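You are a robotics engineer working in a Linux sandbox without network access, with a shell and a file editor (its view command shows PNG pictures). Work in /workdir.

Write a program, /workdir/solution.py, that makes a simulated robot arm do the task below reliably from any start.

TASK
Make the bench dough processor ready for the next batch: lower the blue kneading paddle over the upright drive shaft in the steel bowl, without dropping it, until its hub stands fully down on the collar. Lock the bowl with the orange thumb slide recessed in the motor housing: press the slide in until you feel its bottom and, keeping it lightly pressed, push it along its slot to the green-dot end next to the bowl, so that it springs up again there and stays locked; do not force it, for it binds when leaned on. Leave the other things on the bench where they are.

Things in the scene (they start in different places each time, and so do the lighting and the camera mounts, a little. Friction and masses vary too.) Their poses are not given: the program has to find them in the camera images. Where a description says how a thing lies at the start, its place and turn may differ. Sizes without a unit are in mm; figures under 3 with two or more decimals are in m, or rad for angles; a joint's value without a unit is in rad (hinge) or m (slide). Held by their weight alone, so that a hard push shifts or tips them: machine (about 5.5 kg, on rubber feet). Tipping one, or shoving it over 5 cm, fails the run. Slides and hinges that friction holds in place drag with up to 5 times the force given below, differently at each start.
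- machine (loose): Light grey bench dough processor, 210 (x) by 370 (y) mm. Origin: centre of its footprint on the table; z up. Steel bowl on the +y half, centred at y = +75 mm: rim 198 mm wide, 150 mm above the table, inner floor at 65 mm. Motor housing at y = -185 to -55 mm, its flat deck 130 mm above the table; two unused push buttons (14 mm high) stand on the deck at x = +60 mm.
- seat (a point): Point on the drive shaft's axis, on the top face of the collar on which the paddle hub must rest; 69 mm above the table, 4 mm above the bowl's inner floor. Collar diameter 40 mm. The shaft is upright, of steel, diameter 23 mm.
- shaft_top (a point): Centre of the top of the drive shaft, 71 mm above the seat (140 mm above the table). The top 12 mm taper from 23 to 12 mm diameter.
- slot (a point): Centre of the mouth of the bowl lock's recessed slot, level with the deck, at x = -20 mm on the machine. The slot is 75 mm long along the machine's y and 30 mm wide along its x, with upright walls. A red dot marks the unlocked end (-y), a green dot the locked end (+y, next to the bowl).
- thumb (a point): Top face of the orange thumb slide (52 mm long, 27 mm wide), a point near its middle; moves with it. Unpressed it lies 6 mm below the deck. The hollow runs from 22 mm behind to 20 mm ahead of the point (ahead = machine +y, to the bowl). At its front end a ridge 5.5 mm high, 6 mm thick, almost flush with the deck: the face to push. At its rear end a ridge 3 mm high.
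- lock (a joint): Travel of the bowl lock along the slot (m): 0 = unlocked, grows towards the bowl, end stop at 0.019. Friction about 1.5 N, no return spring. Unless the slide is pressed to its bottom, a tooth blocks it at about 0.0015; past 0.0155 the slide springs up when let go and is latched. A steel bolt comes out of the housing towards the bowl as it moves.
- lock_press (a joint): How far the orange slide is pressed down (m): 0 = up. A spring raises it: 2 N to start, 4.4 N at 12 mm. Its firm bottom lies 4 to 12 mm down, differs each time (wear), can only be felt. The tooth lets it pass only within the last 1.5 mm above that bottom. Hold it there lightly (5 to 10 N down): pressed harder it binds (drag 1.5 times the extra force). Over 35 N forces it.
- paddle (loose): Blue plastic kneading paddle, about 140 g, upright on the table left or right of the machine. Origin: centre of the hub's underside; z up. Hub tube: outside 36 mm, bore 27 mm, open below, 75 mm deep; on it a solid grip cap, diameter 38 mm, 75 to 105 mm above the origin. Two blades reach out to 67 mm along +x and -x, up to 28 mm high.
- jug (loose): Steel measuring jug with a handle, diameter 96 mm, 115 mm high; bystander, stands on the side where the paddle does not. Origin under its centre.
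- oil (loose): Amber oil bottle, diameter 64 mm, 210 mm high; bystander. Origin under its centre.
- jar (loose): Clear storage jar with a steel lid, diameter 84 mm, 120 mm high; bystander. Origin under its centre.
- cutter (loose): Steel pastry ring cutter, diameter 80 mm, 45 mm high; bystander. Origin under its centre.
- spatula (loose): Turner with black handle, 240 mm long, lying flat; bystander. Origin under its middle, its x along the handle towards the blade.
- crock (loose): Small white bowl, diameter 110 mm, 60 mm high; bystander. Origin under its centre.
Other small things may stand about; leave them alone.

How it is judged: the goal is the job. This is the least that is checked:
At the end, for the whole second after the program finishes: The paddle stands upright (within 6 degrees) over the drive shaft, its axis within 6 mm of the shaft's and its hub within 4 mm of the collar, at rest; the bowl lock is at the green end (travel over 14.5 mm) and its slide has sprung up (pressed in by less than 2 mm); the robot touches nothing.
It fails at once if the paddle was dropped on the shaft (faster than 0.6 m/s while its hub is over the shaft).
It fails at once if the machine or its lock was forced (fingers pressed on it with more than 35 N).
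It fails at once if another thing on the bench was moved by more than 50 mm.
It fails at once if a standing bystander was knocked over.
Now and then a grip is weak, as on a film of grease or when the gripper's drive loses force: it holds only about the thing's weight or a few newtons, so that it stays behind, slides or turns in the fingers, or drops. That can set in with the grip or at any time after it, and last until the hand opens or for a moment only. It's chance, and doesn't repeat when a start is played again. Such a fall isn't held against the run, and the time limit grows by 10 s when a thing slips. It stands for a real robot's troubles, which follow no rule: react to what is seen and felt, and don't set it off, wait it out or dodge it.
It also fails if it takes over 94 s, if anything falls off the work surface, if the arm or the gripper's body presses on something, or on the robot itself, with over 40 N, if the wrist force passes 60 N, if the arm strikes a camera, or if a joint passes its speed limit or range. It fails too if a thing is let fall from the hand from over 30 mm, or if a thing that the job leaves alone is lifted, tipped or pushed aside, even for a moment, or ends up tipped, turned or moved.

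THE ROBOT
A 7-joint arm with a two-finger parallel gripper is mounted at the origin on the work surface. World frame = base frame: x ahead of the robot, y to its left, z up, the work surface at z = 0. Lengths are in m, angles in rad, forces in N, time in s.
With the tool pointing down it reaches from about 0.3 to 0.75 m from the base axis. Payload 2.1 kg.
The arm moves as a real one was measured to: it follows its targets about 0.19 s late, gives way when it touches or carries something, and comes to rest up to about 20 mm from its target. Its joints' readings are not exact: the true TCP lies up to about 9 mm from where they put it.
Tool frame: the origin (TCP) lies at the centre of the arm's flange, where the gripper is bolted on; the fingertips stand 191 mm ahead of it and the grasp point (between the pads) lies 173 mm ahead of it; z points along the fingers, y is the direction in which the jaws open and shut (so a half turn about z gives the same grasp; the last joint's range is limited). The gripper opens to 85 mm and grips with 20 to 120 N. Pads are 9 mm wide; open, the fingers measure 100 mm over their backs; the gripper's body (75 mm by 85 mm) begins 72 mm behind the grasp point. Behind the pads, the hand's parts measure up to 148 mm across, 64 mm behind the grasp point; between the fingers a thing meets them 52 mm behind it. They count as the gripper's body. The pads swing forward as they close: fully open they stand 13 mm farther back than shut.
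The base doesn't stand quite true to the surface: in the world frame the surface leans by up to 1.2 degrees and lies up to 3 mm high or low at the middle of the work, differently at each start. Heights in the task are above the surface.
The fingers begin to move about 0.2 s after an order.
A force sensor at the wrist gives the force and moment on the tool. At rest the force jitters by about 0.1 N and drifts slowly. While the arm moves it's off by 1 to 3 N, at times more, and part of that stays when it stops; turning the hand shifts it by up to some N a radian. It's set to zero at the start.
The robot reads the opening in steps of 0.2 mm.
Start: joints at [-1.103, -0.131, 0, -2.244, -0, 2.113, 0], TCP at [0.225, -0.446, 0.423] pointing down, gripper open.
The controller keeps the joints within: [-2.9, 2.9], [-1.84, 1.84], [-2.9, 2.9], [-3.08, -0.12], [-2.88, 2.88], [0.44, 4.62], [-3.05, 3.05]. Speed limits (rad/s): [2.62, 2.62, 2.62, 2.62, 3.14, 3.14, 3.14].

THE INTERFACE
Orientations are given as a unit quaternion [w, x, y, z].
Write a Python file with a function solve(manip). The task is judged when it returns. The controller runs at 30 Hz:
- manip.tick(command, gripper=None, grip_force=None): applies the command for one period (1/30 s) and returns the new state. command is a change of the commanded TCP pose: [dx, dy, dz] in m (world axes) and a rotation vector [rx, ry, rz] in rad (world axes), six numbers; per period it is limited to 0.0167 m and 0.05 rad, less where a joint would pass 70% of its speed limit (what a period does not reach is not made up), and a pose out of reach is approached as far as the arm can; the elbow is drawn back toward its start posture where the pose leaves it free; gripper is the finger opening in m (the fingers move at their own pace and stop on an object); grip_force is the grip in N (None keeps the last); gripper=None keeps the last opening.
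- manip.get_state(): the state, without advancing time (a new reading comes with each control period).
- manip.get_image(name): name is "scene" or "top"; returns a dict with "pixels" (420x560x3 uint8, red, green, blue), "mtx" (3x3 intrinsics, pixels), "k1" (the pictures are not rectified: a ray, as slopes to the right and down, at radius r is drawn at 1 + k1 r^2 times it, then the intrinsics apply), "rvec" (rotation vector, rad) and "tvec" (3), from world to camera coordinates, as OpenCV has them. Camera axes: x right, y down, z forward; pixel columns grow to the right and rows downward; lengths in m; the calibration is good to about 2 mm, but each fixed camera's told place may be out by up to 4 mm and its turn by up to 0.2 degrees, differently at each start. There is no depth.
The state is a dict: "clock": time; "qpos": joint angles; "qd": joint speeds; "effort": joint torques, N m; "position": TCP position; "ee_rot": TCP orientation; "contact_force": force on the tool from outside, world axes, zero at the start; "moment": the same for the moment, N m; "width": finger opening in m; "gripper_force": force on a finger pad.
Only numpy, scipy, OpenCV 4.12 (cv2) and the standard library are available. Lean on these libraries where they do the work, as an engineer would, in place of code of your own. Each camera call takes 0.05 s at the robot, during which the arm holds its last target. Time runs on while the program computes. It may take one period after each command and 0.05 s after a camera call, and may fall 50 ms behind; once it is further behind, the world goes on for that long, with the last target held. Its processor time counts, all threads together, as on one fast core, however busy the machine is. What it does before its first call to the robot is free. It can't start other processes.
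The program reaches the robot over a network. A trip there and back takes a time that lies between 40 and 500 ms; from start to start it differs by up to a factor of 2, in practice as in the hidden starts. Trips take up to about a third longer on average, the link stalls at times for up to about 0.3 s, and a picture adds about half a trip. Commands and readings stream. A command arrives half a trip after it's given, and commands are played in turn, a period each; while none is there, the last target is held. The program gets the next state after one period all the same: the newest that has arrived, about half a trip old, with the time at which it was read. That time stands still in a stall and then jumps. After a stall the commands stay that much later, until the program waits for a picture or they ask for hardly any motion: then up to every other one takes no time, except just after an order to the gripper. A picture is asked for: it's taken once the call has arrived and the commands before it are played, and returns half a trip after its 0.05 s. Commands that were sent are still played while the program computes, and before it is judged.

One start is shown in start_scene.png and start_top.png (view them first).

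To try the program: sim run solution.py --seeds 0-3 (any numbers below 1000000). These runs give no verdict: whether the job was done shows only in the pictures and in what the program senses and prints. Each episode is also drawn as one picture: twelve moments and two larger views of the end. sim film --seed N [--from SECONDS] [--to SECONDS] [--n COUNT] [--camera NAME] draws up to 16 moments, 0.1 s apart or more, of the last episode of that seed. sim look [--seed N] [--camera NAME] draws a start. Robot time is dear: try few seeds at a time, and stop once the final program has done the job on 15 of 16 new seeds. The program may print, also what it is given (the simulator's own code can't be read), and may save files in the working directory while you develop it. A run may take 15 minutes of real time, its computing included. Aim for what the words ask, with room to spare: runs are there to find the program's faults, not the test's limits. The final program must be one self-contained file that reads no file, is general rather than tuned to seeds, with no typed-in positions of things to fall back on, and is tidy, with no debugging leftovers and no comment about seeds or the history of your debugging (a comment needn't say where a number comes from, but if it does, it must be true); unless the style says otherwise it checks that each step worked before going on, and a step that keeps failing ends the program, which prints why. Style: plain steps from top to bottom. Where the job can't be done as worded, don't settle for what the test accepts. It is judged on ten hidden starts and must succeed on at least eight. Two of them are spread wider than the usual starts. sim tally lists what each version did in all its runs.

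View /workdir/start_scene.png

View /workdir/start_top.png

```bash
cd /workdir; ls -la; sim --help; sim run --help; sim look --help; sim film --help; nproc; python3 -c "import cv2,scipy,sys;print(cv2.__version__,scipy.__version__,sys.version)"
```

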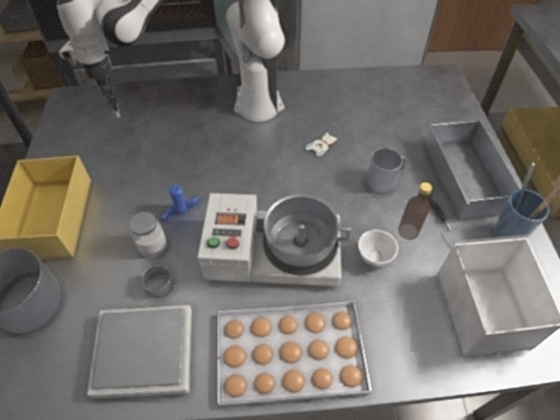

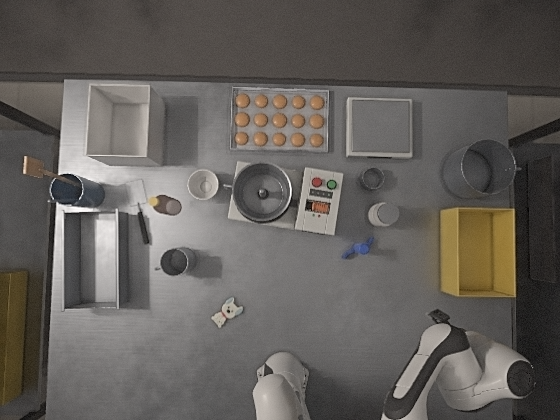

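```text
total 648
drwxr-xr-x  3 agent agent   4096 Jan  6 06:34 .
drwxr-xr-x 23 root  root    4096 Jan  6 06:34 ..
drwxr-xr-x  2 agent agent   4096 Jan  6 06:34 pics
-rw-r--r--  1 agent agent 313695 Jan  1  1970 start_scene.png
-rw-r--r--  1 agent agent 333011 Jan  1  1970 start_top.png
usage: sim [-h] {run,look,film,tally} ...

positional arguments:
  {run,look,film,tally}

options:
  -h, --help            show this help message and exit
usage: sim run [-h] [--seeds SEEDS] [--film] program

positional arguments:
  program

options:
  -h, --help     show this help message and exit
  --seeds SEEDS
  --film
usage: sim look [-h] [--seed SEED] [--camera CAMERA]

options:
  -h, --help       show this help message and exit
  --seed SEED
  --camera CAMERA
usage: sim film [-h] [--seed SEED] [--from START] [--to STOP] [--n N]
                [--camera CAMERA]

options:
  -h, --help       show this help message and exit
  --seed SEED
  --from START
  --to STOP
  --n N
  --camera CAMERA
4
4.12.0 1.16.1 3.13.15 (main, Aug  5 2026, 12:25:43) [GCC 15.3.0]
```

```bash
cd /workdir; mkdir -p data; cat > grab.py <<'E'
import numpy as np, pickle, time, os, glob
def solve(manip):
    s=manip.get_state(); print(s)
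    out={'s':s,'im':[]}
    for n in ['top','scene','top','scene']:
        im=manip.get_image(n); out['im'].append((n,im))
        print(n,{k:v for k,v in im.items() if k!='pixels'}, manip.get_state()['clock'])
    k=len(glob.glob('/workdir/data/g*.pkl'))
    pickle.dump(out,open('/workdir/data/g%d.pkl'%k,'wb'))
E
sim run grab.py --seeds 0; ls data pics; sim look --seed 1; sim tally
```

```text
seed 0: ran (4.08 s)
  peaks (forces smoothed over 0.04 s; joint_speed as a share of its limit): {'wrist_N': 0.05, 'joint_speed': 0.0}
  printed:
    {'clock': 0.0, 'qpos': array([-1.10303061e+00, -1.28386984e-01,  5.84829111e-05, -2.24484593e+00,
           -3.15149778e-07,  2.11258704e+00,  5.76206807e-05]), 'qd': array([-0.00099561, -0.00036366, -0.00044742,  0.00016113,  0.00051586,
            0.00184572,  0.00013502]), 'effort': array([-1.25693450e-01, -2.66486271e+01, -2.55657503e-01,  2.35877174e+01,
            6.85330866e-01,  2.52288348e+00, -1.58506621e-02]), 'position': array([ 0.2254731 , -0.44627574,  0.42082571]), 'ee_rot': array([-0.001011  ,  0.85173006, -0.52397725, -0.001651  ]), 'contact_force': array([0., 0., 0.]), 'moment': array([-0.00192328, -0.00124405, -0.00289292]), 'gripper_force': 0.0, 'width': 0.085466}
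    top {'mtx': array([[340.96899558,   0.        , 282.51266662],
           [  0.        , 340.96899558, 217.1584735 ],
           [  0.        ,   0.        ,   1.        ]]), 'k1': -0.015376063272822933, 'rvec': array([ 2.19858434, -2.1719561 ,  0.05126543]), 'tvec': array([0.00525785, 0.5531756 , 1.23013105])} 0.4917
    scene {'mtx': array([[442.68246956,   0.        , 275.00252172],
           [  0.        , 442.68246956, 207.19377373],
           [  0.        ,   0.        ,   1.        ]]), 'k1': -0.10321651524748908, 'rvec': array([ 1.9025415 ,  1.78644215, -0.56915231]), 'tvec': array([-0.04555418, -0.37443257,  1.65282388])} 1.225
    top {'mtx': array([[340.96899558,   0.        , 282.51266662],
           [  0.        , 340.96899558, 217.1584735 ],
           [  0.        ,   0.        ,   1.        ]]), 'k1': -0.015376063272822933, 'rvec': array([ 2.19858434, -2.1719561 ,  0.05126543]), 'tvec': array([0.00525785, 0.5531756 , 1.23013105])} 1.85
    scene {'mtx': array([[442.68246956,   0.        , 275.00252172],
           [  0.        , 442.68246956, 207.19377373],
           [  0.        ,   0.        ,   1.        ]]), 'k1': -0.10321651524748908, 'rvec': array([ 1.9025415 ,  1.78644215, -0.56915231]), 'tvec': array([-0.04555418, -0.37443257,  1.65282388])} 2.5833
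1 run
data:
g0.pkl

pics:
picture: /workdir/pics/look_1.png
version 1, grab.py: 1 runs, on seeds 0; peak wrist force 0 N, highest fall 0 mm, largest shift of a thing to be left alone 0 mm
The program as it stands hasn't run.
```

```bash
cd /workdir; sim run grab.py --seeds 1-11 | grep -v -e array -e '^ *\[' | head -60; ls data pics; python3 -c "
import pickle,cv2,numpy as np
d=pickle.load(open('data/g0.pkl','rb'))
t=d['im'][0][1]['pixels'];s=d['im'][1][1]['pixels']
a=cv2.resize(t[140:280,210:400],None,fx=6,fy=6,interpolation=cv2.INTER_CUBIC)
b=cv2.resize(s[165:305,160:350],None,fx=6,fy=6,interpolation=cv2.INTER_CUBIC)
cv2.imwrite('v.png',np.vstack([a,b])[...,::-1])
print(np.std(t.astype(float)-d['im'][2][1]['pixels']))
"
```

View /workdir/v.png

View /workdir/pics/look_1.png

```text
seed 1: ran (4.35 s)
  peaks (forces smoothed over 0.04 s; joint_speed as a share of its limit): {'wrist_N': 0.04, 'joint_speed': 0.0}
  printed:
seed 2: ran (3.27 s)
  peaks (forces smoothed over 0.04 s; joint_speed as a share of its limit): {'wrist_N': 0.04, 'joint_speed': 0.0}
  printed:
seed 3: ran (4.07 s)
  peaks (forces smoothed over 0.04 s; joint_speed as a share of its limit): {'wrist_N': 0.04, 'joint_speed': 0.0}
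  printed:
seed 4: ran (3.86 s)
  peaks (forces smoothed over 0.04 s; joint_speed as a share of its limit): {'wrist_N': 0.06, 'joint_speed': 0.0}
  printed:
seed 5: ran (4.48 s)
  peaks (forces smoothed over 0.04 s; joint_speed as a share of its limit): {'wrist_N': 0.06, 'joint_speed': 0.0}
  printed:
seed 6: ran (3.67 s)
  peaks (forces smoothed over 0.04 s; joint_speed as a share of its limit): {'wrist_N': 0.04, 'joint_speed': 0.0}
  printed:
seed 7: ran (4.46 s)
  peaks (forces smoothed over 0.04 s; joint_speed as a share of its limit): {'wrist_N': 0.06, 'joint_speed': 0.0}
  printed:
seed 8: ran (4.69 s)
  peaks (forces smoothed over 0.04 s; joint_speed as a share of its limit): {'wrist_N': 0.05, 'joint_speed': 0.0}
  printed:
seed 9: ran (4.78 s)
  peaks (forces smoothed over 0.04 s; joint_speed as a share of its limit): {'wrist_N': 0.05, 'joint_speed': 0.0}
  printed:
seed 10: ran (4.26 s)
  peaks (forces smoothed over 0.04 s; joint_speed as a share of its limit): {'wrist_N': 0.06, 'joint_speed': 0.0}
  printed:
seed 11: ran (4.59 s)
  peaks (forces smoothed over 0.04 s; joint_speed as a share of its limit): {'wrist_N': 0.08, 'joint_speed': 0.0}
  printed:
11 run
data:
g0.pkl
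g1.pkl
g10.pkl
g11.pkl
g2.pkl
g3.pkl
g4.pkl
g5.pkl
g6.pkl
g7.pkl
g8.pkl
g9.pkl

pics:
look_1.png
3.78190083940876
```

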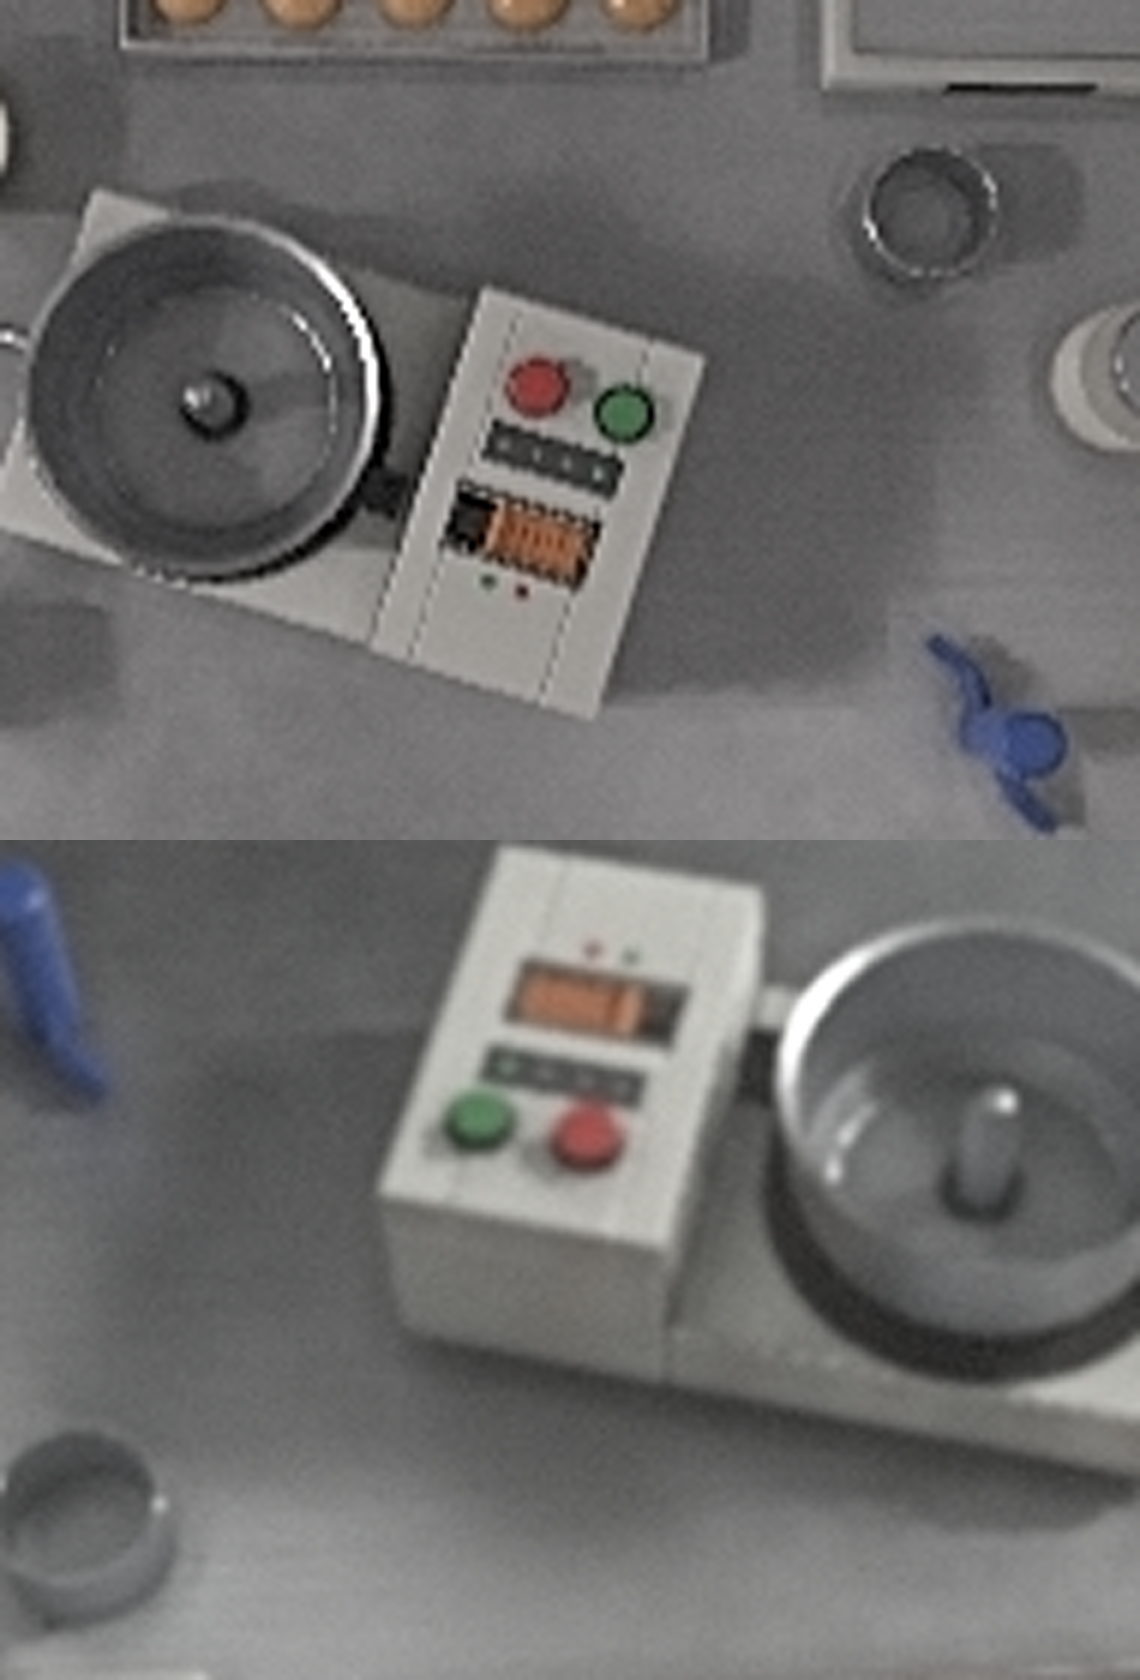

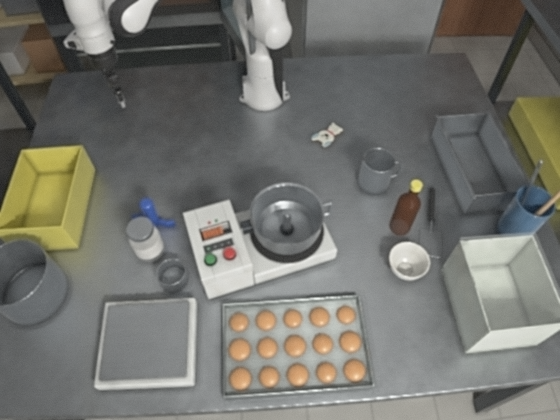

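```bash
cd /workdir; python3 -c "
import pickle,cv2,numpy as np
T=[];S=[]
for i in range(12):
  d=pickle.load(open('data/g%d.pkl'%i,'rb'))
  t=d['im'][0][1]['pixels'];s=d['im'][1][1]['pixels']
  T.append(cv2.resize(t[130:310,130:430],None,fx=2,fy=2,interpolation=cv2.INTER_CUBIC))
  S.append(cv2.resize(s[130:310,120:440],None,fx=2,fy=2,interpolation=cv2.INTER_CUBIC))
  for k in (0,1):
    im=d['im'][k][1];R=cv2.Rodrigues(im['rvec'])[0];print(i,k,(-R.T@im['tvec']).round(3),im['mtx'][0,0].round(),round(im['k1'],3),end=' | ')
  print()
for n,L in (('v',T),('w',S)):
  cv2.imwrite(n+'.png',np.vstack([np.hstack(L[i:i+3]) for i in range(0,12,3)])[...,::-1])
"
```

View /workdir/v.png

View /workdir/w.png

```text
0 0 [ 0.479 -0.004  1.261] 341.0 -0.015 | 0 1 [ 1.28 -0.06  1.11] 443.0 -0.103 | 
1 0 [0.501 0.031 1.242] 341.0 -0.015 | 1 1 [ 1.281 -0.026  1.099] 443.0 -0.103 | 
2 0 [ 0.472 -0.015  1.24 ] 341.0 -0.015 | 2 1 [ 1.249 -0.038  1.106] 443.0 -0.103 | 
3 0 [0.512 0.006 1.27 ] 341.0 -0.015 | 3 1 [ 1.306 -0.028  1.093] 443.0 -0.103 | 
4 0 [ 0.481 -0.009  1.27 ] 341.0 -0.015 | 4 1 [ 1.247 -0.03   1.117] 443.0 -0.103 | 
5 0 [0.494 0.01  1.242] 341.0 -0.015 | 5 1 [ 1.297 -0.025  1.106] 443.0 -0.103 | 
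6 0 [ 0.484 -0.012  1.272] 341.0 -0.015 | 6 1 [ 1.291 -0.046  1.104] 443.0 -0.103 | 
7 0 [ 0.454 -0.01   1.25 ] 341.0 -0.015 | 7 1 [ 1.245 -0.06   1.092] 443.0 -0.103 | 
8 0 [0.489 0.027 1.275] 341.0 -0.015 | 8 1 [ 1.285 -0.008  1.099] 443.0 -0.103 | 
9 0 [ 0.493 -0.005  1.264] 341.0 -0.015 | 9 1 [ 1.305 -0.044  1.078] 443.0 -0.103 | 
10 0 [0.51  0.013 1.258] 341.0 -0.015 | 10 1 [ 1.267 -0.02   1.103] 443.0 -0.103 | 
11 0 [0.482 0.02  1.272] 341.0 -0.015 | 11 1 [ 1.253 -0.026  1.121] 443.0 -0.103 |
```

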